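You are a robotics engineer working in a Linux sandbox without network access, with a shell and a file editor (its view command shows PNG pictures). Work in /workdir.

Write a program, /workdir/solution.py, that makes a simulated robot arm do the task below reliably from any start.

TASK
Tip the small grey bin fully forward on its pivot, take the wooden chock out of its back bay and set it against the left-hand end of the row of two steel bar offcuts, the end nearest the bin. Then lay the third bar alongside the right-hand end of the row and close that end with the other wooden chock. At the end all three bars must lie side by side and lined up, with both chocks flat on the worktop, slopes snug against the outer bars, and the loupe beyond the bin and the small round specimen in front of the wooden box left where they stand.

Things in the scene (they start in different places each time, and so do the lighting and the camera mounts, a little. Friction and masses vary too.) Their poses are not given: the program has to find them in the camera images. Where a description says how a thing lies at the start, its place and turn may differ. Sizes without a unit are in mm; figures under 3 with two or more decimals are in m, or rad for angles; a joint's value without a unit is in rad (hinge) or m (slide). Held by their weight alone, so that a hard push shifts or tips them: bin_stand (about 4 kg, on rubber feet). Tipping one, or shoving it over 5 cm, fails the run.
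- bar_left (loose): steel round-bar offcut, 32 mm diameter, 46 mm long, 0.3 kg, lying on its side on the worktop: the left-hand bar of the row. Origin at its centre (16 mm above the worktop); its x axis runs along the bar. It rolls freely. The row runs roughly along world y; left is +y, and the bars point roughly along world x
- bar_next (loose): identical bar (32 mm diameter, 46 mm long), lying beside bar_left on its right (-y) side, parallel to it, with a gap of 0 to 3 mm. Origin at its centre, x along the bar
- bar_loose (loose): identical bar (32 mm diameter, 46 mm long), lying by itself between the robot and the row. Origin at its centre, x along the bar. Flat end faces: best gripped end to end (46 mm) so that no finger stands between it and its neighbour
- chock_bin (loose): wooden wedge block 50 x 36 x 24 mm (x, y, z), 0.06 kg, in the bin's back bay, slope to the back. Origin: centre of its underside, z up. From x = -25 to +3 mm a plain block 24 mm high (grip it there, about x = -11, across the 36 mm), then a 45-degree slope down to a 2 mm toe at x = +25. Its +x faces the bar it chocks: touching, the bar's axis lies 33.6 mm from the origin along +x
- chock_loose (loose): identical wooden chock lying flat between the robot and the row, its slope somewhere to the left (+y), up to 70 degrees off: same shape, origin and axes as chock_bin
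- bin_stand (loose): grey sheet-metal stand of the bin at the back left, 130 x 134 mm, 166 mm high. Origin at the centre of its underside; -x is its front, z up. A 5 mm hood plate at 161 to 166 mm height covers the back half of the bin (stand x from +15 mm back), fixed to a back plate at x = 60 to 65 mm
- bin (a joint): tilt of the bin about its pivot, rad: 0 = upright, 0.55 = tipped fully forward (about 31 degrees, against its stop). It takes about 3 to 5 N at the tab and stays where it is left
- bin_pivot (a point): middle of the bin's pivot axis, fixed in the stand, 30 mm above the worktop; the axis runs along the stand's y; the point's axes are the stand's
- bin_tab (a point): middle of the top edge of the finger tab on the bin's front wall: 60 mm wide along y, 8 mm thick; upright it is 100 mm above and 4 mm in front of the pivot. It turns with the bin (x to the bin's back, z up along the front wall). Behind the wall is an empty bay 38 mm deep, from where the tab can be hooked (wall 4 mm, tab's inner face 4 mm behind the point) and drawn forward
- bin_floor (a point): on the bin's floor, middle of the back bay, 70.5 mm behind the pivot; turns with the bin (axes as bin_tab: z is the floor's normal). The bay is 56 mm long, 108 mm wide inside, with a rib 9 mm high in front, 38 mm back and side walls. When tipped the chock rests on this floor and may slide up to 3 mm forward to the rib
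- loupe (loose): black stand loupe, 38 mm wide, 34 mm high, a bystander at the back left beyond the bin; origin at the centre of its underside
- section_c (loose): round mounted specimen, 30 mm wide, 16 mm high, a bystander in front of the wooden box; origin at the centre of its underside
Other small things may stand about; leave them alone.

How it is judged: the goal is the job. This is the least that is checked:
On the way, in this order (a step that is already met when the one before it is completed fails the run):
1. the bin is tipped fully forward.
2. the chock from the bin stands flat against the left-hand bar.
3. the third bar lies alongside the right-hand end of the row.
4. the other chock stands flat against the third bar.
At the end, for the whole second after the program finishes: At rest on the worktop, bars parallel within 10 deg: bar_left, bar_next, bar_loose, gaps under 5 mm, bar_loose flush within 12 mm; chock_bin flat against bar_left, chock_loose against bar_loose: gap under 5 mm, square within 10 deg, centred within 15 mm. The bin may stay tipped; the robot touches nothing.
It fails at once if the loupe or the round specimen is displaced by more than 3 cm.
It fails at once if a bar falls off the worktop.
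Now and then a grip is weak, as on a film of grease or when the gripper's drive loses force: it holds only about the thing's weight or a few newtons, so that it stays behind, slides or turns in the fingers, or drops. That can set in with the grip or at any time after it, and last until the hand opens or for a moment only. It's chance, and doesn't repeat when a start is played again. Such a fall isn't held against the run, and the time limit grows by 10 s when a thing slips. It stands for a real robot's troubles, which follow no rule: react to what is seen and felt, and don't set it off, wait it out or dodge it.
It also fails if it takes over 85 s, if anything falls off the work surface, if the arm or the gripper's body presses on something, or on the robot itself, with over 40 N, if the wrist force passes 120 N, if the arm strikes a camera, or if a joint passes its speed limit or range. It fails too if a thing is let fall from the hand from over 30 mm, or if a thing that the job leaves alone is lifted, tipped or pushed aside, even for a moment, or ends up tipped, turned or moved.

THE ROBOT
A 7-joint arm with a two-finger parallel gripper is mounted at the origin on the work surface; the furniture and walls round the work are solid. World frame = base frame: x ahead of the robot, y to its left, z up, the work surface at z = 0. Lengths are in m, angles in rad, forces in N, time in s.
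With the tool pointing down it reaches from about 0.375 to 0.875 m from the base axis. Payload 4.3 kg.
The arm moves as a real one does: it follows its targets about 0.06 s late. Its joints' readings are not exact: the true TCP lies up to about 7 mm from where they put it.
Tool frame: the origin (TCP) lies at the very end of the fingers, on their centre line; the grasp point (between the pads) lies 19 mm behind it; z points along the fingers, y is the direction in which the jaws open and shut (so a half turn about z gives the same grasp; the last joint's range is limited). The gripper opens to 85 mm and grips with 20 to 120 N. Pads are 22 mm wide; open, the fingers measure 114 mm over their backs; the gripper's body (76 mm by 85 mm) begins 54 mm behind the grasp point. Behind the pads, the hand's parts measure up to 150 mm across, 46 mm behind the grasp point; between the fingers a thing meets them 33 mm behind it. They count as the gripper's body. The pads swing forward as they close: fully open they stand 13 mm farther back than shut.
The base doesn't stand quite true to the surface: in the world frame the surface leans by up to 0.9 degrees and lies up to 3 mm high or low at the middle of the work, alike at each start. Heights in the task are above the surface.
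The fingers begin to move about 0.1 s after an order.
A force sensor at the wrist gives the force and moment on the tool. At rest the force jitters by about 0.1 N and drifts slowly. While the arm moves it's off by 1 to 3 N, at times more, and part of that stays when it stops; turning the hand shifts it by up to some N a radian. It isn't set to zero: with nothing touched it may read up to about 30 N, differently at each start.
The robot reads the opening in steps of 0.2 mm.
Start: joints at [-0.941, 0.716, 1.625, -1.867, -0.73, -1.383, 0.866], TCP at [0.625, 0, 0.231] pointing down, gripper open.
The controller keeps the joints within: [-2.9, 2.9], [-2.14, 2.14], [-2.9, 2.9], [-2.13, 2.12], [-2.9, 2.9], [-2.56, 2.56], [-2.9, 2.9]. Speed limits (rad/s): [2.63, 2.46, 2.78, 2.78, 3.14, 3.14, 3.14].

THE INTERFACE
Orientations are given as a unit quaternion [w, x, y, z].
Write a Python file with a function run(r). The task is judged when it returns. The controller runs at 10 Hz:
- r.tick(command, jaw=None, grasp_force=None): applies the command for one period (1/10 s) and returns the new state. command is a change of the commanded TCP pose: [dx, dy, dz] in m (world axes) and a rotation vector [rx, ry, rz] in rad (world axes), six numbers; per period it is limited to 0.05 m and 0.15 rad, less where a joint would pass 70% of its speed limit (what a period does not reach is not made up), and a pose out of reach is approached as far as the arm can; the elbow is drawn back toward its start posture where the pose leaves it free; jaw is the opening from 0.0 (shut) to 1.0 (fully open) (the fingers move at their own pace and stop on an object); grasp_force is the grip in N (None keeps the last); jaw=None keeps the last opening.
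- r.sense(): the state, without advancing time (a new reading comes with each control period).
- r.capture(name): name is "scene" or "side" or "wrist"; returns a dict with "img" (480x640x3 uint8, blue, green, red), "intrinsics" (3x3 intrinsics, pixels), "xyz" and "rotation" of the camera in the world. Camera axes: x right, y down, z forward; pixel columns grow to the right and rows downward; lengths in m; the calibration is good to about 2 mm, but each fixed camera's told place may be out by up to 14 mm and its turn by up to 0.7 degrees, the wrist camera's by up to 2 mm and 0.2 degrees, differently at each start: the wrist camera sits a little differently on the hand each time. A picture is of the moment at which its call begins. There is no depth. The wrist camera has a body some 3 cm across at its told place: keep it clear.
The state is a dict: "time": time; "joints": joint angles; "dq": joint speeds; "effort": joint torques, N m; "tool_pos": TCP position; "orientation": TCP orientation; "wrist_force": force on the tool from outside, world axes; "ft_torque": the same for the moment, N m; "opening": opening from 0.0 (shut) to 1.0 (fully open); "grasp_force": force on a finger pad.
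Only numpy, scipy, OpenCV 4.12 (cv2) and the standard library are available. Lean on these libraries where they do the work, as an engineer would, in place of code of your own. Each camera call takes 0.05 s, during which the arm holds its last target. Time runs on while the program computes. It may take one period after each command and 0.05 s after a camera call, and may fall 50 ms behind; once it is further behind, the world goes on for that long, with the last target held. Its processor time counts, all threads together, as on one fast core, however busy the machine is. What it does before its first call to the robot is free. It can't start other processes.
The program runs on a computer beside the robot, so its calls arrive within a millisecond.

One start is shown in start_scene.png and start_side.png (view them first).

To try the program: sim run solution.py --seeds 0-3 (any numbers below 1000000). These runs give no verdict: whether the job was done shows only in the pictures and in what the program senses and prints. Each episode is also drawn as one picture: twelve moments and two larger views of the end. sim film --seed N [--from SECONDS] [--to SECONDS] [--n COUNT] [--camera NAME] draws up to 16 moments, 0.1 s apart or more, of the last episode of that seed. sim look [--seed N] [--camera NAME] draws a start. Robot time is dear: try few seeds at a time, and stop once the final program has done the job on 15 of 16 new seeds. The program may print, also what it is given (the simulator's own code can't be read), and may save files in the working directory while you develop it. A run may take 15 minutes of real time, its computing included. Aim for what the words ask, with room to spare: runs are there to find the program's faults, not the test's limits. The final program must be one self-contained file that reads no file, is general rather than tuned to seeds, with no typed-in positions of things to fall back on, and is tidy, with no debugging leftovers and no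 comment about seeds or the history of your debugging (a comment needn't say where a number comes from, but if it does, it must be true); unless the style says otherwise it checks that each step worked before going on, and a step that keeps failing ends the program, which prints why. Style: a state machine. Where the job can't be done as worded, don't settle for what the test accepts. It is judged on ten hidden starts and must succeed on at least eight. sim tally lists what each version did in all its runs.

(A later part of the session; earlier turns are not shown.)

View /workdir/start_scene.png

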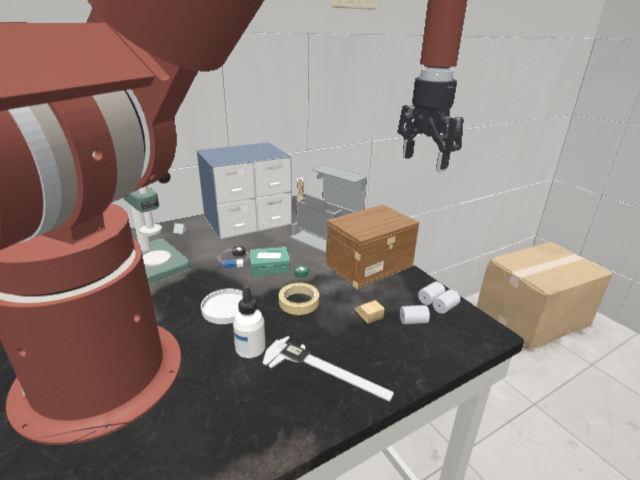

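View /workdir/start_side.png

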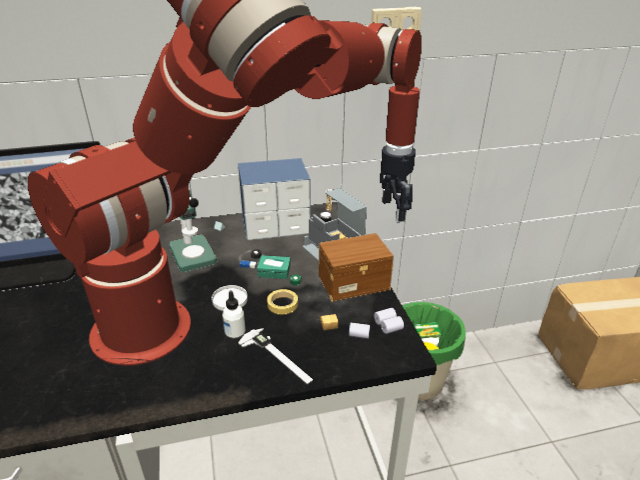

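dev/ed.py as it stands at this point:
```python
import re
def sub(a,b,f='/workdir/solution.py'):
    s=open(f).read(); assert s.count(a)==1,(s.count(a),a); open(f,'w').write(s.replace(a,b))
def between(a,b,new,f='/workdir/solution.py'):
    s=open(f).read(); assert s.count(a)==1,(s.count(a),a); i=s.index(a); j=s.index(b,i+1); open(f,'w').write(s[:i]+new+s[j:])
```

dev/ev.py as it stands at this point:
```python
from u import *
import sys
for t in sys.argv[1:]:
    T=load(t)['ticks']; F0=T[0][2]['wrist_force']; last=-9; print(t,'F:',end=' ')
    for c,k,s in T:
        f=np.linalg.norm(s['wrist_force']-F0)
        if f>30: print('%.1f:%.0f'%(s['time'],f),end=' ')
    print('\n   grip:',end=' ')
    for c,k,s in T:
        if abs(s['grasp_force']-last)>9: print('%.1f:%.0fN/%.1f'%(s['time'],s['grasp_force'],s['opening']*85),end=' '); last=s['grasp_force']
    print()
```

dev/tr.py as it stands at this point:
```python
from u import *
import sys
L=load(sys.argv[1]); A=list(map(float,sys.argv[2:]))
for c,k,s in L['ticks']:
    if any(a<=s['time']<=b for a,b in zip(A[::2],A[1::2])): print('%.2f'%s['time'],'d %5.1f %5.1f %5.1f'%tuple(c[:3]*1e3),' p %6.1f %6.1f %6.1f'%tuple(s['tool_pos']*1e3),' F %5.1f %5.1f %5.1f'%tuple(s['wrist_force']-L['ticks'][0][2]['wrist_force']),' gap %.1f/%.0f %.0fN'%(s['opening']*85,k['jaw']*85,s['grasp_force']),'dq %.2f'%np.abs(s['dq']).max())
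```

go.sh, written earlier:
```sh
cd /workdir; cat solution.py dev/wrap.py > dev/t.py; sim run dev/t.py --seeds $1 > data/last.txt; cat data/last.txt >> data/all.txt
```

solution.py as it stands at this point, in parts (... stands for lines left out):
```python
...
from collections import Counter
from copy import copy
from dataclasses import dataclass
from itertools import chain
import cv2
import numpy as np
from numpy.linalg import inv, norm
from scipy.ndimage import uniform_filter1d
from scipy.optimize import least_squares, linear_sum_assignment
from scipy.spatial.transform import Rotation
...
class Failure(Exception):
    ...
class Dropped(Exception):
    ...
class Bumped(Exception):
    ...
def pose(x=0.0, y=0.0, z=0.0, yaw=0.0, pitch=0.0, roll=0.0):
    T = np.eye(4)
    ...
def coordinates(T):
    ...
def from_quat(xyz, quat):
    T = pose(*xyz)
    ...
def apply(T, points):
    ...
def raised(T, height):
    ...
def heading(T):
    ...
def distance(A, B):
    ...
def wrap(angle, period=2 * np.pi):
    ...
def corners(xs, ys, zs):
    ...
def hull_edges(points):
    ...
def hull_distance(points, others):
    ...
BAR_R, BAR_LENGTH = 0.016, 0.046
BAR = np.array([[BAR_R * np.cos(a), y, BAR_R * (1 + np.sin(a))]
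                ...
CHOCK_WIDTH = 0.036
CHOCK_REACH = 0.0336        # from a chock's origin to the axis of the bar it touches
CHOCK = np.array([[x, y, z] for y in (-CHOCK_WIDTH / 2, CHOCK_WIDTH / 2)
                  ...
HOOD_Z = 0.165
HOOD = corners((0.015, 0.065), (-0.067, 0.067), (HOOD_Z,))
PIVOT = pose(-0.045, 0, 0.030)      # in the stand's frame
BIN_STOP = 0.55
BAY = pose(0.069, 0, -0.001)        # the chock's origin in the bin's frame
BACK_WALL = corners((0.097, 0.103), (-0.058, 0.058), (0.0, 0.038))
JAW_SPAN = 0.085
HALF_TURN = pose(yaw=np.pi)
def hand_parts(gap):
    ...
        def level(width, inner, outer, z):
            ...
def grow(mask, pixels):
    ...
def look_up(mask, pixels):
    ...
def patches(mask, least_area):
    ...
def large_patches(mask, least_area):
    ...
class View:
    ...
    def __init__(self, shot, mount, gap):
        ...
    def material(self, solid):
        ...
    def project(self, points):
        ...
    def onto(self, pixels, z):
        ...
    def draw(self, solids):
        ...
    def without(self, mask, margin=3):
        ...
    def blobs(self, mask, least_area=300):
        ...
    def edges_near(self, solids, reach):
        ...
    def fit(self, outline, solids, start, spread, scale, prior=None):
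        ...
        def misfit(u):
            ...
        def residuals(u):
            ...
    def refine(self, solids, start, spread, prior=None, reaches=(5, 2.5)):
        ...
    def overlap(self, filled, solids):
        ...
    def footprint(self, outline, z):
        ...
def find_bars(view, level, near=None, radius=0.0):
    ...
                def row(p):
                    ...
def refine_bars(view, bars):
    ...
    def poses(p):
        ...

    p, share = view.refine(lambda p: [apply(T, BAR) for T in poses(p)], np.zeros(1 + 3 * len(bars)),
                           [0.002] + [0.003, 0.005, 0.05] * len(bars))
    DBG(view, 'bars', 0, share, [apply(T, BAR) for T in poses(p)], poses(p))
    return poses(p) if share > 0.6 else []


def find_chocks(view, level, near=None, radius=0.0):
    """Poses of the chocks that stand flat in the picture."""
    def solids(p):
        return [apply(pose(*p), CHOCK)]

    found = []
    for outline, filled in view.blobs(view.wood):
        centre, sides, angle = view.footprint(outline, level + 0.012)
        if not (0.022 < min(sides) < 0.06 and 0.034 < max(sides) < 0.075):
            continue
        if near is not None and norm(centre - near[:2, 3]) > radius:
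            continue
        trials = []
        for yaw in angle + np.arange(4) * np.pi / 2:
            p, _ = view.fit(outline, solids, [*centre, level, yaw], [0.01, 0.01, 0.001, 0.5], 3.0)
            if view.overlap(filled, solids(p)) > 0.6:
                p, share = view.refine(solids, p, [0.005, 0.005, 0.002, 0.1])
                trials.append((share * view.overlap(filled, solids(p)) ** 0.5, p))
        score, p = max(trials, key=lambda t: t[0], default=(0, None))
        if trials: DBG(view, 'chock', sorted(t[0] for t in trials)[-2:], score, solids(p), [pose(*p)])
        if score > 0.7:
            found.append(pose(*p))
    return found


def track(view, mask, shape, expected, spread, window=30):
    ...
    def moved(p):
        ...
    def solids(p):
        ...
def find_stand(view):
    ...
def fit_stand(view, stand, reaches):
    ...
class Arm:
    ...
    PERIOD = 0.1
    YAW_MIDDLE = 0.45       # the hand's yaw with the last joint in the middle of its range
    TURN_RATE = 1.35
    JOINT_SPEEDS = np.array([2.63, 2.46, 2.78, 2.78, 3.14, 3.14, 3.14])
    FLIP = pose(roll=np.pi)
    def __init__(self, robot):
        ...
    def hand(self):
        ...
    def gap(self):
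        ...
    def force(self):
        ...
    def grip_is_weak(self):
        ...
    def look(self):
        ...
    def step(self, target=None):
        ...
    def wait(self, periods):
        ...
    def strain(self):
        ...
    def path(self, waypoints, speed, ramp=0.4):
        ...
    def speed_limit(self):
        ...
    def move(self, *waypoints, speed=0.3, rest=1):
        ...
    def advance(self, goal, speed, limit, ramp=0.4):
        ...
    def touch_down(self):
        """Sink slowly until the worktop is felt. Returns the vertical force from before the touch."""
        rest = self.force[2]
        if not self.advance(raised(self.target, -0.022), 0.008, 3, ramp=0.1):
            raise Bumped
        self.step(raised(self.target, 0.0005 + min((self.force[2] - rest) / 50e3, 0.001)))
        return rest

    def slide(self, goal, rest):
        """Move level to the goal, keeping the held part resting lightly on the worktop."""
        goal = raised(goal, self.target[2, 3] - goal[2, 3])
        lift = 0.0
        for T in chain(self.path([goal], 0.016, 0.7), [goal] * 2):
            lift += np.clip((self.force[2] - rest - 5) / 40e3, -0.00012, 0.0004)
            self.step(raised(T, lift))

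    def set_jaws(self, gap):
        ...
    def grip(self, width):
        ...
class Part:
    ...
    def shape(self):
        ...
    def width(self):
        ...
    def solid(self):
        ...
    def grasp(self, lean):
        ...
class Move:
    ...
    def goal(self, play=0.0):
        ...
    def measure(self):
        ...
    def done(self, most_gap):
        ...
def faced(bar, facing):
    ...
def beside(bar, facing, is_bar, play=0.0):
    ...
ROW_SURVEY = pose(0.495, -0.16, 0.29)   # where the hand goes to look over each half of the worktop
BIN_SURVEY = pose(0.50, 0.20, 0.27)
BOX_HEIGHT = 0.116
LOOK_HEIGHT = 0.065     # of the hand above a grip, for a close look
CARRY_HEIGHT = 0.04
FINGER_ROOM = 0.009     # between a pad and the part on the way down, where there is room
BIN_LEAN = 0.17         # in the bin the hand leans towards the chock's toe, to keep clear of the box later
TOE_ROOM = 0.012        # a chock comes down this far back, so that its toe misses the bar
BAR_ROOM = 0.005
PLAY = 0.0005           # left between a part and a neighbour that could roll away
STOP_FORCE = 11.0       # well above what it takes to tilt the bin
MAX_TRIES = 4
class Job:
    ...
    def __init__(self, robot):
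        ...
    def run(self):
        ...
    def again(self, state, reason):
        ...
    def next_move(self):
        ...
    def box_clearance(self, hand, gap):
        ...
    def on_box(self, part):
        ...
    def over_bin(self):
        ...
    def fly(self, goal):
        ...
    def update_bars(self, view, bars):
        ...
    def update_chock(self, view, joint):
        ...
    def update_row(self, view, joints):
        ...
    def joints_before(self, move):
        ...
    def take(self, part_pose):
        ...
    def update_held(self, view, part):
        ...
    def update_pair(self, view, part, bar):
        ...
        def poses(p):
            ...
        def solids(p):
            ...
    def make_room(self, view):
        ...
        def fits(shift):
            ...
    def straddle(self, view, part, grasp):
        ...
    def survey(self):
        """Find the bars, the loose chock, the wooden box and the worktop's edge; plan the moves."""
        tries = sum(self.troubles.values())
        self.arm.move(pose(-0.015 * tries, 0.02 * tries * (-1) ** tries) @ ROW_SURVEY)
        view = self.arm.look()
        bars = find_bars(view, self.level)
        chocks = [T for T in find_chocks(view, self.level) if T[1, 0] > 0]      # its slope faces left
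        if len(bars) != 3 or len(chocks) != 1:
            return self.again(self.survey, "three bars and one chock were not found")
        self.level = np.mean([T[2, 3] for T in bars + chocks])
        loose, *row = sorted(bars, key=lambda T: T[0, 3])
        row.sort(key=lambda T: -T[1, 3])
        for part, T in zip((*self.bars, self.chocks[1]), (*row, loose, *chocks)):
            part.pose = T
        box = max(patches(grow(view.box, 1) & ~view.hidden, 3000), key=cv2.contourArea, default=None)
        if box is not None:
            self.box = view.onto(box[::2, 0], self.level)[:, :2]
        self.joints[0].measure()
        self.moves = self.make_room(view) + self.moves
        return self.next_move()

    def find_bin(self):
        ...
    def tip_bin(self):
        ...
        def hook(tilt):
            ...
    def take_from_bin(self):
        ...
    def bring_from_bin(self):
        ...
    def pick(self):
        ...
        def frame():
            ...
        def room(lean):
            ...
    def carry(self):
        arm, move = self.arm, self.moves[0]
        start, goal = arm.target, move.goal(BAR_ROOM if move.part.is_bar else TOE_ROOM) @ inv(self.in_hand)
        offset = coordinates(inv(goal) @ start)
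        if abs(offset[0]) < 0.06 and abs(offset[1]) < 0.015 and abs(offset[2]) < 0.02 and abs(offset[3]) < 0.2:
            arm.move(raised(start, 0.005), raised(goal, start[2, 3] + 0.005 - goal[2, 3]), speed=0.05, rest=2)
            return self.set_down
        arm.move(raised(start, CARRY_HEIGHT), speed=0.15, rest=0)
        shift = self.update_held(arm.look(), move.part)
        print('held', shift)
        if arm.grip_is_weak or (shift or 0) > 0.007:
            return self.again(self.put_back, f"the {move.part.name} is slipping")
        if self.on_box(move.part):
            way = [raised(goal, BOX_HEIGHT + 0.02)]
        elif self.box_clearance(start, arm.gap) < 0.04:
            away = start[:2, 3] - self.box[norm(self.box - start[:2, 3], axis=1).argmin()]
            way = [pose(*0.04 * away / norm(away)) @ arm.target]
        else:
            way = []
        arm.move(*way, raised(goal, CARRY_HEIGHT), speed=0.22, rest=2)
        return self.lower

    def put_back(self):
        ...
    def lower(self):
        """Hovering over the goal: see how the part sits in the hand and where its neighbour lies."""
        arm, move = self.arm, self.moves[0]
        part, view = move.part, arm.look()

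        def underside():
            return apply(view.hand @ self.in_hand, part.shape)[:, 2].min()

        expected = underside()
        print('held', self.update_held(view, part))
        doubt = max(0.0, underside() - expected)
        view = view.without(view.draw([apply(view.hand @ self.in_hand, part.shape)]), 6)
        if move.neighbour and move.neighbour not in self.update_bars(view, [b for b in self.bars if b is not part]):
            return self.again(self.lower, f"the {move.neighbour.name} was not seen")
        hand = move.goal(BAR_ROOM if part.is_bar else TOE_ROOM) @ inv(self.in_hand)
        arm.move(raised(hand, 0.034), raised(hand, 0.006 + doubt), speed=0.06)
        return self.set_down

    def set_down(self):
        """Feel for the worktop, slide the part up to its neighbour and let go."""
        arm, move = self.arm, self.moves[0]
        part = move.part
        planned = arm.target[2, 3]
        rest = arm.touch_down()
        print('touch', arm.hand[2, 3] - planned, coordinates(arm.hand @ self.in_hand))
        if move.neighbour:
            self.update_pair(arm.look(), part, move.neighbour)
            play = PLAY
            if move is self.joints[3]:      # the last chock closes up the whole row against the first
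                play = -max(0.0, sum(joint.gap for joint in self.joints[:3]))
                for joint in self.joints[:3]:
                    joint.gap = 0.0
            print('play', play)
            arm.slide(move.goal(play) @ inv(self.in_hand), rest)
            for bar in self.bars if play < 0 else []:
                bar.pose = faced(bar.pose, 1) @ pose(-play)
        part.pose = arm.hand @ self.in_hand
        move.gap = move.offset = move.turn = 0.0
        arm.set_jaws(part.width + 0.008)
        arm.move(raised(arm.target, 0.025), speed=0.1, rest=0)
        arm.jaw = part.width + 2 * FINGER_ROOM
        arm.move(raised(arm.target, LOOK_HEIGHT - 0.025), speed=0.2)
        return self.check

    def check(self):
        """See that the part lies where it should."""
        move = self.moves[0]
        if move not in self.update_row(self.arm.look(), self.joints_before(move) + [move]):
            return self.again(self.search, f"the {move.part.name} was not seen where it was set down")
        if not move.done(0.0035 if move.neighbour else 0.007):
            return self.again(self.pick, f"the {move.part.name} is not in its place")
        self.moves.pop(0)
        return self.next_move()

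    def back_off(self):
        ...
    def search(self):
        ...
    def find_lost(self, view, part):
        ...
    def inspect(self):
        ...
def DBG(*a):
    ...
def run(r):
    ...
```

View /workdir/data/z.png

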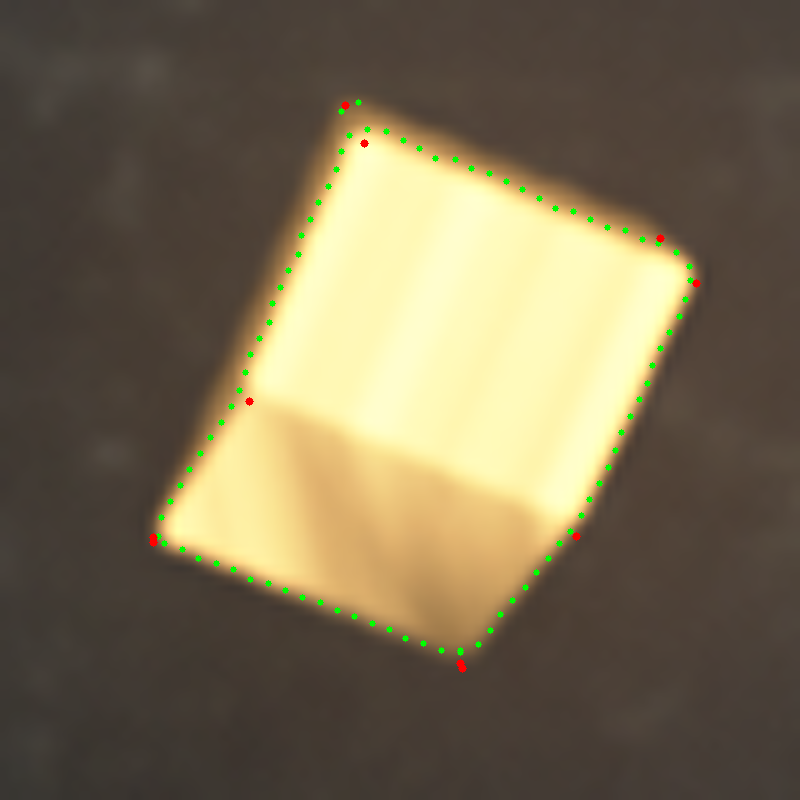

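```bash
cd /workdir/dev; cat > e6.py <<'E'
from ed import *
sub("        if score > 0.7:\n            found.append(pose(*p))","        if score > 0.6:\n            found.append(pose(*p))")
sub("def find_chocks(view, level, near=None, radius=0.0):","def find_chocks(view, level, near=None, radius=0.0, toe_left=False):")
sub("            p, _ = view.fit(outline, solids, [*centre, level, yaw]","            if toe_left and np.sin(yaw) < 0:\n                continue\n            p, _ = view.fit(outline, solids, [*centre, level, yaw]")
sub("bars = find_bars(view, self.level)\n        chocks = [T for T in find_chocks(view, self.level) if T[1, 0] > 0]      # its slope faces left","bars, chocks = find_bars(view, self.level), find_chocks(view, self.level, toe_left=True)")
E
python3 e6.py; cat > sum.sh <<'E'
cd /workdir/dev; grep -E "^seed|peaks|TAG|shift|again|Done|Stopped|miss|Error|Trace|File|ROW|play" ../data/last.txt | grep -v drawn | sed 's/array//g; s/(forces smoothed.*limit)//; s/  */ /g'; python3 ev.py $(grep TAG ../data/last.txt | awk '{print $2}')
E
bash go.sh 2-3,5-8; bash sum.sh
```

```text
seed 2: ran (47.04 s, 0.34 s of it while the program computed)
 peaks : {'wrist_N': 36.19, 'joint_speed': 0.66}
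 TAG 03327
 shift 0.0
 play 0.0005
 ROW [('next ', ([ 1.2, -0.7, -13.6])), ("bin's", ([0.2, 0.3, 0.3]))]
 play 0.0005
 ROW [('next ', ([ 1.3, -0.8, -10.2])), ("bin's", ([ 0.2, 0.5, -9.5])), ('third', ([ 0.6, -0.3, -2.4]))]
 play -0.0021004482424534163
 ROW [('third', ([-0. , -0.3, 8.2])), ('loose', ([ 2. , -0.5, 5.3]))]
 ROW [('next ', ([ 0. , -0.8, 6.7])), ("bin's", ([ 0.3, 0.5, -5.2])), ('third', ([ 0.3, 0.2, -0.1])), ('loose', ([ 1.8, -0.3, 1.5]))]
 Done: gaps of 0.0, 0.3, 0.3, 1.8 mm.
seed 3: ran (46.65 s, 0.25 s of it while the program computed)
 peaks : {'wrist_N': 29.1, 'joint_speed': 0.63}
 TAG 04544
 shift 0.0
 play 0.0005
 ROW [('next ', ([ 1.7, 2.4, -4.8])), ("bin's", ([0.5, 0.1, 4.1]))]
 play 0.0005
 ROW [('next ', ([ 1.2, 2.5, -18.7])), ('third', ([ 1.4, -0.7, 0.6]))]
 play -0.0031361476977638525
 ROW [('next ', ([ 1.4, 1.6, 13.5])), ('third', ([-0. , -0.4, 5.2])), ('loose', ([ 0.9, -0. , 4.3]))]
 ROW [('next ', ([ 0.8, 2. , -15.2])), ("bin's", ([0.3, 0.3, 1.6])), ('third', ([-0.2, -0.5, 8.2])), ('loose', ([ 0.9, -0.2, 6.2]))]
 Done: gaps of 0.8, 0.3, 0.0, 0.9 mm.
seed 5: ran (47.69 s, 0.39 s of it while the program computed)
 peaks : {'wrist_N': 37.36, 'joint_speed': 0.61}
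 TAG 04932
 shift 0.0
 play 0.0005
 ROW [('next ', ([ 1.6, 2.6, -9.8])), ("bin's", ([ 0.4, -0.2, 10.6]))]
 play 0.0005
 ROW [('next ', ([ 1.2, 2.7, -17.1])), ('third', ([ 0.7, -0.6, 4.9]))]
 play -0.0023231385191903008
 ROW [('next ', ([ 1.4, 1.9, 12.7])), ('third', ([ 0. , -0.8, 3.5])), ('loose', ([ 0.6, -0. , 0.6]))]
 ROW [('next ', ([ 0.8, 2.1, -9. ])), ("bin's", ([ 0. , -0.2, 5.1])), ('third', ([-0.4, -1.1, 5.3])), ('loose', ([ 0.6, -0.2, 3.1]))]
 Done: gaps of 0.8, 0.0, 0.0, 0.6 mm.
seed 6: ran (48.54 s, 0.24 s of it while the program computed)
 peaks : {'wrist_N': 39.08, 'joint_speed': 0.7}
 TAG 06004
 shift 0.0
 play 0.0005
 ROW [('next ', ([ 1.5, 2.4, 10.8])), ("bin's", ([ 0.6, -0. , 3.5]))]
 play 0.0005
 ROW [('next ', ([ 0.6, 2.7, -18.6])), ('third', ([ 0.4, -1. , 13.3]))]
 play -0.001645380685357245
 ROW [('next ', ([ 0.4, 2.2, -3.5])), ('third', ([ 0.2, -0.9, 9. ])), ('loose', ([ 0.7, -1.2, 4.1]))]
 ROW [('next ', ([ 0.5, 1.9, -0.7])), ("bin's", ([ 0.5, -0.2, 9.6])), ('third', ([-0.1, -1. , 5.9])), ('loose', ([ 0.5, -1.4, 14.2]))]
 Done: gaps of 0.5, 0.5, 0.0, 0.5 mm.
seed 7: ran (71.12 s, 0.12 s of it while the program computed)
 peaks : {'wrist_N': 101.3, 'joint_speed': 0.65}
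 TAG 02514
 shift -0.036000000000000004
 ROW [('next ', ([ 0.6, -0.6, -10.1]))]
 play 0.0005
 ROW [('left-', ([ 4.1, -0.2, -2.6]))]
 the left-hand bar is not in its place; trying again
 play 0.0005
 ROW [('left-', ([ 0.8, 0.8, -5. ]))]
 play 0.0005
 ROW [('next ', ([0.7, 0.6, 9.7])), ("bin's", ([ 0.8, 0.1, -5.1]))]
 play 0.0005
 ROW [('next ', ([ 0.1, 0.6, -1.2])), ('third', ([0.4, 0.2, 0.2]))]
 play -0.0013942169634782384
 ROW [('next ', ([0.8, 0.5, 8.5])), ('third', ([ 0.4, -0.1, -8.2])), ('loose', ([ 2. , -0.8, 10.5]))]
 ROW [('next ', ([0.5, 0.4, 4.2])), ("bin's", ([0.6, 0.2, 8.3])), ('third', ([ 0.2, -0.3, 2. ])), ('loose', ([ 2.1, -0.6, 5.1]))]
 Done: gaps of 0.5, 0.6, 0.2, 2.1 mm.
seed 8: ran (47.06 s, 0.26 s of it while the program computed)
 peaks : {'wrist_N': 29.02, 'joint_speed': 0.53}
 TAG 02995
 shift 0.0
 play 0.0005
 ROW [('next ', ([ 1.2, -2.4, -0.9])), ("bin's", ([ 0.2, 0.1, -3.9]))]
 play 0.0005
 ROW [('next ', ([ 1.5, -2.3, -1. ])), ('third', ([ 0.5, -0.6, -6.6]))]
 play -0.002148198331427348
 ROW [('next ', ([ 1.3, -1.8, -7.9])), ('third', ([ 0.2, -0.2, -10.5])), ('loose', ([ 0.7, 0.1, -6.1]))]
 ROW [('next ', ([-0.1, -2.5, 19.4])), ("bin's", ([0.5, 0.3, 2.7])), ('third', ([ 0.1, 0.1, -17.9])), ('loose', ([ 0.7, 0. , -3.8]))]
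 Done: gaps of 0.0, 0.5, 0.1, 0.7 mm.
03327 F: 31.5:37 37.6:32 37.7:32 37.8:32 
   grip: 6.3:2N/0.0 11.8:32N/35.1 20.2:0N/43.9 27.0:29N/45.3 32.8:0N/53.9 37.6:27N/35.5 43.7:0N/43.9 
04544 F: 
   grip: 6.4:2N/0.0 12.2:32N/35.1 20.5:0N/43.9 26.9:30N/45.3 32.2:0N/53.9 37.0:28N/35.3 43.4:0N/43.9 
04932 F: 31.0:37 31.2:37 31.3:37 31.4:37 31.5:35 37.7:30 
   grip: 6.3:2N/0.0 12.2:33N/35.1 20.6:0N/43.9 27.2:28N/45.3 32.3:0N/53.9 37.7:28N/35.3 44.3:0N/43.9 
06004 F: 31.5:42 38.5:35 38.6:35 38.7:35 
   grip: 6.4:2N/0.0 12.2:33N/35.1 20.5:0N/43.9 27.5:28N/45.3 32.9:0N/53.9 38.5:28N/35.3 45.2:0N/43.9 
02514 F: 8.1:55 8.2:59 8.3:59 15.3:101 15.4:103 15.5:86 15.6:76 15.7:53 15.8:38 21.9:60 22.0:63 22.2:63 22.3:40 54.5:38 54.6:38 54.7:38 54.8:38 54.9:38 61.2:33 61.3:33 61.4:33 65.8:36 65.9:45 66.1:41 66.2:53 
   grip: 5.8:29N/45.3 8.4:0N/53.9 13.1:31N/45.3 13.5:21N/45.5 13.7:35N/45.1 15.3:47N/45.1 15.9:37N/45.1 16.7:0N/53.9 20.4:30N/45.3 23.1:20N/45.3 23.3:0N/53.9 34.8:32N/35.1 43.2:0N/43.9 50.6:30N/45.3 55.7:0N/53.9 61.2:28N/35.3 67.8:0N/43.9 
02995 F: 
   grip: 6.3:2N/0.0 12.2:33N/35.1 20.6:0N/43.9 27.7:30N/45.3 33.2:0N/53.9 37.8:27N/35.3 43.8:0N/43.9
```

```bash
cd /workdir/dev; python3 tr.py 02514 5.7 8.5 13 16.8 21 22.6 65.3 66.6; sed -n '/^seed 7/,/^seed 8/p' ../data/last.txt | sed -n 1,50p | cut -c1-200
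```

```text
5.77 d   0.0   0.0   0.0  p  542.7 -102.4    9.6  F  -1.0  -0.5  22.2  gap 45.3/0 29N dq 0.00
5.87 d   0.0   0.0   0.0  p  542.7 -102.4    9.6  F  -0.9   0.1  22.2  gap 45.3/0 29N dq 0.00
5.97 d   0.0   0.0   0.0  p  542.7 -102.4    9.6  F  -1.0   0.2  22.3  gap 45.3/0 29N dq 0.00
6.07 d  -0.2  -0.7   0.5  p  542.7 -102.4    9.6  F  -1.2   0.0  22.3  gap 45.3/0 29N dq 0.00
6.17 d  -0.3  -1.5   1.0  p  542.7 -102.4    9.6  F  -1.2   0.2  22.2  gap 45.3/0 29N dq 0.05
6.27 d  -0.5  -2.2   1.5  p  542.6 -103.3    9.9  F  -0.9  -0.1  -2.0  gap 45.3/0 29N dq 0.07
6.37 d  -0.7  -3.4   1.5  p  542.3 -105.7   10.9  F  -0.5   0.1  -2.9  gap 45.3/0 29N dq 0.10
6.47 d  -0.9  -4.4   0.5  p  541.2 -109.8   12.9  F  -0.7   0.1  -2.5  gap 45.3/0 29N dq 0.11
6.57 d  -1.0  -4.9   0.0  p  540.5 -115.7   14.4  F  -0.9  -0.2  -2.5  gap 45.3/0 29N dq 0.11
6.67 d  -1.0  -4.9   0.0  p  539.3 -121.7   14.7  F  -0.9  -0.4  -2.4  gap 45.3/0 29N dq 0.10
6.77 d  -1.0  -4.9   0.0  p  537.8 -127.0   14.7  F  -0.8  -0.9  -2.7  gap 45.3/0 29N dq 0.09
6.87 d  -1.0  -4.9   0.0  p  536.4 -131.8   14.7  F  -1.1  -0.4  -2.6  gap 45.3/0 29N dq 0.09
6.97 d  -0.9  -4.1   0.0  p  535.0 -136.4   14.7  F  -1.3  -0.6  -2.1  gap 45.3/0 29N dq 0.08
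7.07 d  -0.6  -2.9   0.0  p  533.9 -140.1   14.7  F  -1.3  -0.6  -2.6  gap 45.3/0 29N dq 0.06
7.17 d  -0.4  -1.6   0.0  p  533.2 -142.4   14.7  F  -0.9  -0.6  -2.9  gap 45.3/0 29N dq 0.03
7.27 d  -0.1  -0.3   0.0  p  532.9 -143.3   14.7  F  -0.9  -0.5  -2.4  gap 45.3/0 29N dq 0.01
7.37 d   0.0   0.0   0.0  p  532.9 -143.3   14.7  F  -0.8  -0.1  -2.6  gap 45.3/0 29N dq 0.00
7.47 d   0.0   0.0   0.0  p  533.0 -143.3   14.7  F  -0.7  -0.5  -2.8  gap 45.3/0 29N dq 0.01
7.57 d   0.0  -0.0  -0.8  p  533.1 -143.1   14.7  F  -0.9  -0.5  -2.5  gap 45.3/0 29N dq 0.00
7.67 d   0.0   0.0  -0.8  p  532.8 -142.9   14.3  F  -0.7  -0.1  -2.7  gap 45.3/0 29N dq 0.02
7.77 d   0.0   0.0  -0.8  p  532.2 -142.4   13.1  F  -0.7  -0.3  -2.7  gap 45.3/0 29N dq 0.03
7.87 d   0.0   0.0  -0.8  p  531.8 -142.9   11.9  F  -0.7  -0.2  -2.5  gap 45.3/0 29N dq 0.04
7.97 d   0.0   0.0  -0.8  p  531.9 -143.3   10.7  F  -0.8  -0.5  -2.3  gap 45.3/0 29N dq 0.04
8.07 d   0.0   0.0  -0.8  p  532.0 -143.3   10.0  F  -9.8   5.0  53.7  gap 45.3/0 36N dq 0.02
8.17 d   0.0   0.0   1.5  p  532.1 -143.2   10.0  F -15.0   0.2  56.6  gap 45.3/0 36N dq 0.00
8.27 d   0.0   0.0   0.0  p  532.1 -143.2   10.0  F -15.1  -0.3  56.6  gap 45.3/54 36N dq 0.00
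8.37 d   0.0   0.0   0.0  p  532.1 -143.1    9.9  F  -0.6  -0.6   0.0  gap 53.9/54 0N dq 0.00
8.47 d   0.0   0.0   2.5  p  532.2 -143.0   10.0  F  -0.7  -0.5  -0.1  gap 53.9/54 0N dq 0.06
13.07 d   0.0   0.0   0.0  p  546.9  -69.6    8.3  F  -1.0  -0.7  18.6  gap 45.3/0 31N dq 0.00
13.17 d   0.0   0.0   0.0  p  546.9  -69.6    8.3  F  -1.2  -0.3  19.0  gap 45.3/0 31N dq 0.00
13.27 d   0.0   0.0   0.0  p  546.9  -69.6    8.3  F  -1.2  -0.4  18.7  gap 45.3/0 31N dq 0.00
13.37 d  -0.2  -0.7   0.5  p  546.8  -69.6    8.3  F  -0.3  -0.6   1.9  gap 45.3/0 29N dq 0.00
13.47 d  -0.4  -1.4   1.0  p  546.8  -69.6    8.3  F  -0.3   0.0  -0.4  gap 45.5/0 21N dq 0.07
13.57 d  -0.6  -2.2   1.5  p  546.7  -70.6    8.7  F  -0.5  -0.0  -1.4  gap 45.5/0 20N dq 0.08
13.67 d  -0.9  -3.4   1.5  p  546.1  -73.7   10.4  F  -1.1  -0.9  -3.4  gap 45.1/0 35N dq 0.10
13.77 d  -1.2  -4.4   0.5  p  545.2  -78.1   12.6  F  -0.5  -0.8  -2.7  gap 45.1/0 35N dq 0.11
13.87 d  -1.3  -4.8   0.0  p  544.1  -83.4   13.8  F  -0.9  -0.5  -3.4  gap 45.1/0 35N dq 0.10
13.97 d  -1.3  -4.8   0.0  p  542.8  -87.7   13.8  F  -0.5  -0.5  -3.5  gap 45.1/0 35N dq 0.10
14.07 d  -1.3  -4.8   0.0  p  541.2  -92.1   13.6  F  -1.0  -0.4  -2.9  gap 45.1/0 35N dq 0.10
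14.17 d  -1.2  -4.6   0.0  p  538.9  -97.8   13.1  F  -0.9  -0.8  -2.4  gap 45.1/0 35N dq 0.10
14.27 d  -0.9  -3.3   0.0  p  536.9 -103.1   13.0  F  -1.5  -0.7  -2.8  gap 45.1/0 35N dq 0.07
14.37 d  -0.6  -2.1   0.0  p  536.6 -106.0   13.1  F  -0.7  -0.5  -3.3  gap 45.1/0 35N dq 0.04
14.47 d  -0.2  -0.8   0.0  p  536.8 -107.1   13.3  F  -0.8  -0.7  -3.0  gap 45.1/0 35N dq 0.02
14.57 d   0.0   0.0   0.0  p  536.9 -107.2   13.4  F  -0.8  -0.5  -2.9  gap 45.1/0 35N dq 0.00
14.67 d   0.0   0.0   0.0  p  537.0 -107.1   13.4  F  -0.9  -0.4  -3.0  gap 45.1/0 35N dq 0.00
14.77 d  -0.0   0.0  -0.8  p  537.1 -107.2   13.4  F  -0.8  -0.5  -3.0  gap 45.1/0 35N dq 0.02
14.87 d   0.0   0.0  -0.8  p  537.1 -107.9   13.2  F  -0.8  -0.4  -2.4  gap 45.1/0 35N dq 0.02
14.97 d   0.0   0.0  -0.8  p  536.9 -108.7   13.0  F  -0.9  -0.7  -2.5  gap 45.1/0 35N dq 0.03
15.07 d   0.0   0.0  -0.8  p  536.9 -109.2   12.0  F  -0.5  -0.8  -2.7  gap 45.1/0 35N dq 0.04
15.17 d   0.0   0.0  -0.8  p  536.9 -108.5   10.5  F  -0.6  -0.1  -3.0  gap 45.1/0 35N dq 0.03
15.27 d   0.0   0.0  -0.8  p  537.0 -108.4    9.8  F -15.3  -0.9  99.7  gap 45.1/0 47N dq 0.03
15.37 d   0.0   0.0   1.5  p  537.0 -108.3    9.8  F -17.8  -2.4 101.6  gap 45.1/0 47N dq 0.00
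15.52 d  -0.1  -0.2   0.4  p  537.0 -108.4    9.9  F -18.4  -1.2  84.2  gap 45.1/0 45N dq 0.00
15.62 d  -0.1  -0.4   0.4  p  537.0 -108.4    9.9  F -19.0  -0.6  73.4  gap 45.1/0 44N dq 0.02
15.72 d  -0.2  -0.7   0.4  p  537.1 -108.4   10.0  F -12.6  -0.4  51.5  gap 45.1/0 41N dq 0.02
15.82 d  -0.2  -0.9   0.4  p  537.1 -108.3   10.1  F  -6.2  -3.1  37.3  gap 45.1/0 40N dq 0.02
15.92 d  -0.3  -1.0   0.4  p  537.1 -108.3   10.2  F  -2.4  -2.5  18.2  gap 45.1/0 37N dq 0.02
16.02 d  -0.2  -0.8   0.4  p  537.0 -108.5   10.3  F   0.1   1.7   8.0  gap 45.1/0 36N dq 0.02
16.12 d  -0.1  -0.6   0.1  p  536.8 -109.0   10.4  F  -0.5   0.4   0.7  gap 45.1/0 35N dq 0.02
16.22 d  -0.1  -0.4  -0.0  p  536.5 -109.8   10.6  F  -1.0  -0.5  -3.3  gap 45.1/0 35N dq 0.02
16.32 d  -0.0  -0.1  -0.1  p  536.5 -110.9   11.2  F  -1.0  -0.5  -3.2  gap 45.1/0 35N dq 0.02
16.42 d   0.0   0.0  -0.1  p  536.0 -112.1   11.7  F  -0.9  -0.6  -2.6  gap 45.1/0 35N dq 0.02
16.52 d   0.0   0.0  -0.1  p  535.4 -112.6   11.9  F  -0.9  -0.7  -2.8  gap 45.1/0 35N dq 0.00
16.62 d   0.0   0.0   0.0  p  535.4 -112.3   11.9  F  -0.8  -0.6  -3.0  gap 45.1/54 35N dq 0.01
16.72 d   0.0   0.0   0.0  p  535.5 -112.0   12.0  F  -0.8  -0.5   0.1  gap 53.9/54 0N dq 0.01
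21.02 d   0.0   0.1   0.5  p  537.7 -109.6   13.5  F  -0.9  -0.1  -2.9  gap 45.3/0 29N dq 0.05
21.12 d   0.0   0.0   0.0  p  538.4 -108.7   15.0  F  -0.8  -0.4  -2.9  gap 45.3/0 29N dq 0.01
21.22 d   0.0   0.0   0.0  p  538.5 -108.8   15.3  F  -0.9  -0.7  -2.8  gap 45.3/0 29N dq 0.01
21.32 d  -0.0  -0.0  -0.8  p  538.3 -109.1   15.3  F  -1.0  -0.8  -2.9  gap 45.3/0 29N dq 0.00
21.42 d   0.0   0.0  -0.8  p  538.3 -109.2   15.3  F  -0.8  -0.6  -2.8  gap 45.3/0 29N dq 0.00
21.52 d   0.0   0.0  -0.8  p  538.1 -109.2   15.1  F  -0.9  -0.4  -2.8  gap 45.3/0 29N dq 0.03
21.62 d   0.0   0.0  -0.8  p  537.0 -110.2   14.0  F  -1.0  -0.7  -3.5  gap 45.3/0 29N dq 0.03
21.72 d   0.0   0.0  -0.8  p  536.3 -111.7   12.4  F  -0.9  -1.0  -3.0  gap 45.3/0 29N dq 0.04
21.82 d   0.0   0.0  -0.8  p  536.4 -112.1   10.9  F  -0.7  -0.9  -3.1  gap 45.3/0 29N dq 0.03
21.92 d   0.0   0.0  -0.8  p  536.5 -112.2   10.2  F -12.5   9.0  57.6  gap 45.3/0 36N dq 0.01
22.02 d   0.0   0.0   1.5  p  536.5 -112.2   10.1  F -16.2   5.9  61.0  gap 45.3/0 37N dq 0.00
22.17 d  -0.1  -0.2   0.4  p  536.5 -112.2   10.1  F -16.0   5.7  60.8  gap 45.3/0 37N dq 0.00
22.27 d  -0.2  -0.4   0.4  p  536.6 -112.2   10.2  F -11.8   4.1  38.5  gap 45.3/0 34N dq 0.02
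22.37 d  -0.2  -0.6   0.4  p  536.6 -112.3   10.3  F  -6.7   1.9  22.5  gap 45.3/0 32N dq 0.02
22.47 d  -0.3  -0.9   0.4  p  536.7 -112.3   10.4  F  -3.0   1.2   8.2  gap 45.3/0 30N dq 0.02
22.57 d  -0.4  -0.9   0.1  p  536.6 -112.8   10.5  F  -0.5  -0.1  -1.5  gap 45.3/0 29N dq 0.03
65.32 d   0.0   0.0  -0.8  p  522.3 -235.8   13.2  F  -0.8  -0.1  -0.3  gap 35.3/0 28N dq 0.07
65.42 d   0.0   0.0  -0.8  p  521.9 -235.6   11.9  F  -0.9  -0.2  -0.1  gap 35.3/0 28N dq 0.07
65.52 d   0.0   0.0  -0.8  p  521.8 -235.6   10.8  F  -1.1  -0.4  -0.6  gap 35.3/0 28N dq 0.06
65.62 d   0.0   0.0  -0.8  p  521.8 -235.6   10.0  F  -1.0  -0.5  -0.6  gap 35.3/0 28N dq 0.06
65.72 d   0.0   0.0  -0.8  p  521.8 -235.6    9.3  F  -1.1  -0.9   1.0  gap 35.3/0 28N dq 0.05
65.82 d   0.0   0.0  -0.8  p  521.9 -235.8    8.8  F  -7.3   6.8  35.0  gap 35.3/0 32N dq 0.05
65.92 d   0.0   0.0   1.2  p  522.0 -235.8    8.7  F -12.1   1.4  43.0  gap 35.3/0 34N dq 0.04
66.07 d   0.0   0.2   0.4  p  522.2 -235.7    8.5  F -12.5  -1.7  38.9  gap 35.3/0 33N dq 0.03
66.17 d   0.1   0.5   0.4  p  522.2 -235.7    8.5  F -16.6  -5.1  50.6  gap 35.3/0 35N dq 0.04
66.27 d   0.1   0.7   0.4  p  522.5 -235.3    8.6  F  -3.5  -5.1  19.2  gap 35.3/0 31N dq 0.04
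66.37 d   0.1   0.9   0.4  p  523.1 -233.6    8.6  F  -2.3  -3.6  13.9  gap 35.3/0 30N dq 0.04
66.47 d   0.2   1.1   0.2  p  523.4 -232.0    8.6  F  -1.2  -2.1   7.0  gap 35.3/0 29N dq 0.04
66.57 d   0.2   1.4   0.1  p  523.3 -230.8    8.6  F  -0.6  -1.7   5.0  gap 35.3/0 29N dq 0.04
seed 7: ran (71.12 s, 0.12 s of it while the program computed)
  peaks (forces smoothed over 0.04 s; joint_speed as a share of its limit): {'wrist_N': 101.3, 'joint_speed': 0.65}
  printed:
    TAG 02514
      0.1 s  survey
           1 bars 0 0.99 [ 0.5026 -0.2278 -0.0008  2.2952  0.    ]
           1 bars 0 1.0 [ 0.538  -0.0992 -0.0004  1.4702  0.    ] [ 0.5426 -0.0673 -0.0004  1.4603  0.    ]
           1 chock [0.2  0.92] 0.92 [ 0.423  -0.049  -0.0012  0.4034  0.    ]
    shift -0.036000000000000004
      1.3 s  pick
    lean 0 0.012
           2 bars 0 1.0 [ 0.5423 -0.1023  0.0002  1.4714  0.    ] [ 0.547  -0.0697  0.0002  1.4591  0.    ]
    free [np.float64(0.977), np.float64(0.08714741985238852)]
      6.0 s  carry
      7.5 s  set_down
    touch -0.004184158039923686 [ 0.5321 -0.1432  0.0005 -1.671  -0.0021 -0.0034]
      9.6 s  check
           3 bars 0 1.0 [ 0.5331 -0.1423 -0.0006  1.4601  0.    ]
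           3 bars 0 0.91 [ 0.5059 -0.2298  0.0003  2.2951  0.    ]
    ROW [('next ', array([  0.6,  -0.6, -10.1]))]
      9.6 s  pick
    lean 0 0.012
           4 bars 0 0.92 [ 0.5467 -0.0696 -0.0011  1.4588  0.    ]
           4 bars 0 1.0 [ 0.5328 -0.1438 -0.0012  1.4624  0.    ]
    free [np.float64(0.977), np.float64(0.061762001169916)]
     13.3 s  carry
     14.7 s  set_down
    touch -0.003083053607484256 [ 0.537  -0.1084  0.0004 -1.6798 -0.003   0.0003]
           5 pair [ 0.0013 -0.0008  0.0014  0.     -0.0006] 0 0.95 [ 0.5384 -0.1077  0.0001 -1.6798  0.    ] [ 0.5334 -0.1439  0.0001  1.4624  0.    ]
    play 0.0005
     17.9 s  check
           6 bars 0 1.0 [ 0.5328 -0.1471 -0.0005  1.4614  0.    ] [ 0.5366 -0.1112 -0.0005  1.4588  0.    ]
    ROW [('left-', array([ 4.1, -0.2, -2.6]))]
             the left-hand bar is not in its place; trying again
     17.9 s  pick
    lean 0 0.012
           7 bars 0 1.0 [ 0.5332 -0.1473  0.0009  1.463   0.    ] [ 0.537  -0.1118  0.0009  1.4593  0.    ]
    free [np.float64(0.977), np.float64(0.977)]
     20.6 s  carry
     21.2 s  set_down
    touch -0.004748962981859497 [ 0.5365 -0.1122  0.0007 -1.6817 -0.0014 -0.0017]
           8 pair [-0.0004 -0.      0.0012 -0.0002  0.0001] 0 1.0 [ 0.5377 -0.1123  0.0005 -1.6818  0.    ] [ 0.5331 -0.1476  0.0005  1.463   0.    ]
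    play 0.0005
     24.5 s  check
           9 bars 0 1.0 [ 0.5327 -0.1474 -0.0006  1.4625  0.    ] [ 0.537  -0.1149 -0.0006  1.4575  0.    ]
           9 bars 0 0.8 [ 0.5021 -0.2337  0.0002  2.2912  0.    ]
    ROW [('left-', array([ 0.8,  0.8, -5. ]))]
     24.5 s  find_bin
           10 stand 0 0.98 [ 0.5461  0.2207 -0.0035  0.2303  0.    ]
     26.5 s  tip_bin
```

```bash
cd /workdir/dev; cat > e7.py <<'E'
from ed import *
sub("raised(self.target, -0.022), 0.008, 3, ramp=0.1)","raised(self.target, -0.022), 0.0045, 3, ramp=0.1)")
sub("/ 40e3, -0.00012, 0.0004)","/ 40e3, -0.00015, 0.00025)")
sub("raised(hand, 0.006 + doubt), speed=0.06)","raised(hand, 0.005 + doubt), speed=0.06, rest=0)")
sub("arm.move(raised(start, 0.005), raised(goal, start[2, 3] + 0.005 - goal[2, 3]), speed=0.05, rest=2)","arm.move(raised(start, 0.004), raised(goal, start[2, 3] + 0.004 - goal[2, 3]), speed=0.05)")
sub("            play = PLAY\n","            play = 2 * PLAY if part.is_bar else PLAY\n")
sub("play = -max(0.0, sum(joint.gap for joint in self.joints[:3]))","play = -max(0.0, sum(joint.gap for joint in self.joints[:3])) - PLAY")
sub("move.done(0.0035 if","move.done(0.004 if")
E
python3 e7.py; sed -i 's/|ROW|play//' sum.sh; bash go.sh 9-18; bash sum.sh
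```

```text
seed 9: ran (59.24 s, 0.14 s of it while the program computed)
 peaks : {'wrist_N': 32.67, 'joint_speed': 0.85}
 TAG 03275
 shift 0.0
 miss 37.7 True [ 0.7 -5. -5.1 -38.4 -38.2 -2.1] [-0.87 0.56 0.68 -2.12 -0.54 -0.68 -2.53]
 the loose chock is slipping; trying again
 Done: gaps of 0.0, 0.6, 0.0, 2.2 mm.
seed 10: ran (49.2 s)
 peaks : {'wrist_N': 22.56, 'joint_speed': 0.58}
 TAG 02722
 shift 0.0
 Done: gaps of 0.2, 0.3, 0.0, 0.3 mm.
seed 11: ran (50.19 s, 0.19 s of it while the program computed)
 peaks : {'wrist_N': 32.27, 'joint_speed': 0.79}
 TAG 02639
 shift 0.0
 miss 37.1 True [-1.2 -4.2 -1. -4.2 -2.4 3.9] [-0.16 0.53 -0.03 -2.13 0.04 -0.49 -1.72]
 Done: gaps of 0.4, 0.1, 0.2, 1.1 mm.
seed 12: ran (65.63 s, 0.28 s of it while the program computed)
 peaks : {'wrist_N': 39.07, 'joint_speed': 0.62}
 TAG 05467
 shift -0.028
 Done: gaps of 0.2, 0.4, 0.0, 0.6 mm.
seed 13: ran (64.21 s, 0.36 s of it while the program computed)
 peaks : {'wrist_N': 29.9, 'joint_speed': 0.76}
 TAG 04215
 shift -0.028
 Done: gaps of 0.1, 0.5, 0.0, 0.7 mm.
seed 14: ran (63.96 s, 0.31 s of it while the program computed)
 peaks : {'wrist_N': 21.94, 'joint_speed': 0.67}
 TAG 04378
 shift -0.004
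 Done: gaps of 0.5, 0.3, 0.0, 1.2 mm.
seed 15: ran (51.28 s, 0.07 s of it while the program computed)
 peaks : {'wrist_N': 35.18, 'joint_speed': 0.57}
 TAG 01896
 shift 0.0
 Done: gaps of 0.0, 0.7, 0.0, 0.4 mm.
seed 16: ran (63.73 s, 0.28 s of it while the program computed)
 peaks : {'wrist_N': 37.25, 'joint_speed': 0.67}
 TAG 03887
 shift -0.022
 Done: gaps of 0.2, 0.6, 0.0, 0.9 mm.
seed 17: ran (49.03 s, 0.13 s of it while the program computed)
 peaks : {'wrist_N': 27.26, 'joint_speed': 0.79}
 TAG 05262
 shift 0.0
 miss 36.3 True [-0.3 -7.4 -2.1 2.1 -1. 9.1] [-0.3 0.51 0.21 -2.12 -0.2 -0.53 -1.28]
 Done: gaps of 0.5, 0.5, 0.0, 0.8 mm.
seed 18: ran (64.83 s, 0.57 s of it while the program computed)
 peaks : {'wrist_N': 56.85, 'joint_speed': 0.77}
 TAG 04793
 shift -0.028
 miss 4.2 True [ 0. -0.3 1.9 16.8 2. -0.3] [-0.56 0.53 0.59 -2.12 -0.49 -0.63 1.89]
 Done: gaps of 1.0, 0.8, 0.0, 2.7 mm.
03275 F: 40.4:32 48.9:33 49.0:33 49.1:33 
   grip: 6.3:2N/0.0 12.0:33N/35.1 20.7:0N/43.9 28.0:31N/45.3 34.2:0N/53.9 40.4:28N/35.3 40.6:15N/35.5 45.7:0N/49.0 48.9:27N/35.5 55.9:0N/43.9 
02722 F: 
   grip: 6.2:3N/0.0 11.9:31N/35.3 20.7:0N/43.9 28.2:30N/45.3 33.4:0N/53.9 38.8:28N/35.3 45.8:0N/43.9 
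02639 F: 39.9:33 40.0:32 40.1:32 
   grip: 6.2:2N/0.0 11.9:33N/35.1 20.9:0N/43.9 27.9:30N/45.3 33.9:0N/53.9 39.9:28N/35.3 46.8:0N/43.9 
05467 F: 8.0:36 8.1:40 8.2:40 15.1:35 15.2:34 15.3:34 15.4:34 15.5:34 15.6:33 
   grip: 5.8:30N/45.3 8.3:0N/53.9 12.9:30N/45.3 16.3:0N/53.9 28.2:32N/35.1 37.4:0N/43.9 44.0:30N/45.3 50.0:0N/53.9 55.3:28N/35.3 62.2:0N/43.9 
04215 F: 14.9:32 15.2:30 15.4:30 54.2:30 
   grip: 5.5:29N/45.3 8.0:0N/53.9 12.6:29N/45.3 16.3:0N/53.9 27.8:33N/35.1 36.8:0N/43.9 43.8:29N/45.3 49.6:0N/53.9 54.2:27N/35.3 60.8:0N/43.9 
04378 F: 
   grip: 5.7:31N/45.3 7.8:0N/53.9 12.0:29N/45.3 15.1:0N/53.9 26.3:31N/35.1 35.0:22N/35.5 35.8:32N/35.5 36.0:22N/35.5 36.4:0N/43.9 43.4:30N/45.3 50.0:0N/53.9 54.4:28N/35.3 60.5:0N/43.9 
01896 F: 32.5:41 
   grip: 6.2:2N/0.0 12.2:33N/35.1 21.3:0N/43.9 28.4:29N/45.3 34.0:0N/53.9 40.8:28N/35.3 47.9:0N/43.9 
03887 F: 7.6:38 7.7:38 14.6:30 
   grip: 5.4:30N/45.3 7.8:0N/53.9 12.4:30N/45.3 15.8:0N/53.9 27.1:31N/35.1 36.0:0N/43.9 42.9:30N/45.3 49.6:0N/53.9 54.1:28N/35.3 60.3:0N/43.9 
05262 F: 
   grip: 6.3:2N/0.0 12.2:32N/35.1 21.0:0N/43.9 27.8:28N/45.3 33.1:0N/53.9 39.2:28N/35.3 45.7:0N/43.9 
04793 F: 8.8:33 49.0:48 49.1:50 49.2:53 49.3:41 54.7:30 54.8:30 54.9:30 59.6:39 
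   grip: 6.5:29N/45.3 9.1:0N/53.9 13.3:29N/45.3 16.8:0N/53.9 28.2:32N/35.1 37.0:0N/43.9 44.0:30N/45.3 49.0:41N/45.1 50.1:0N/53.9 54.7:27N/35.3 61.3:0N/43.9
```

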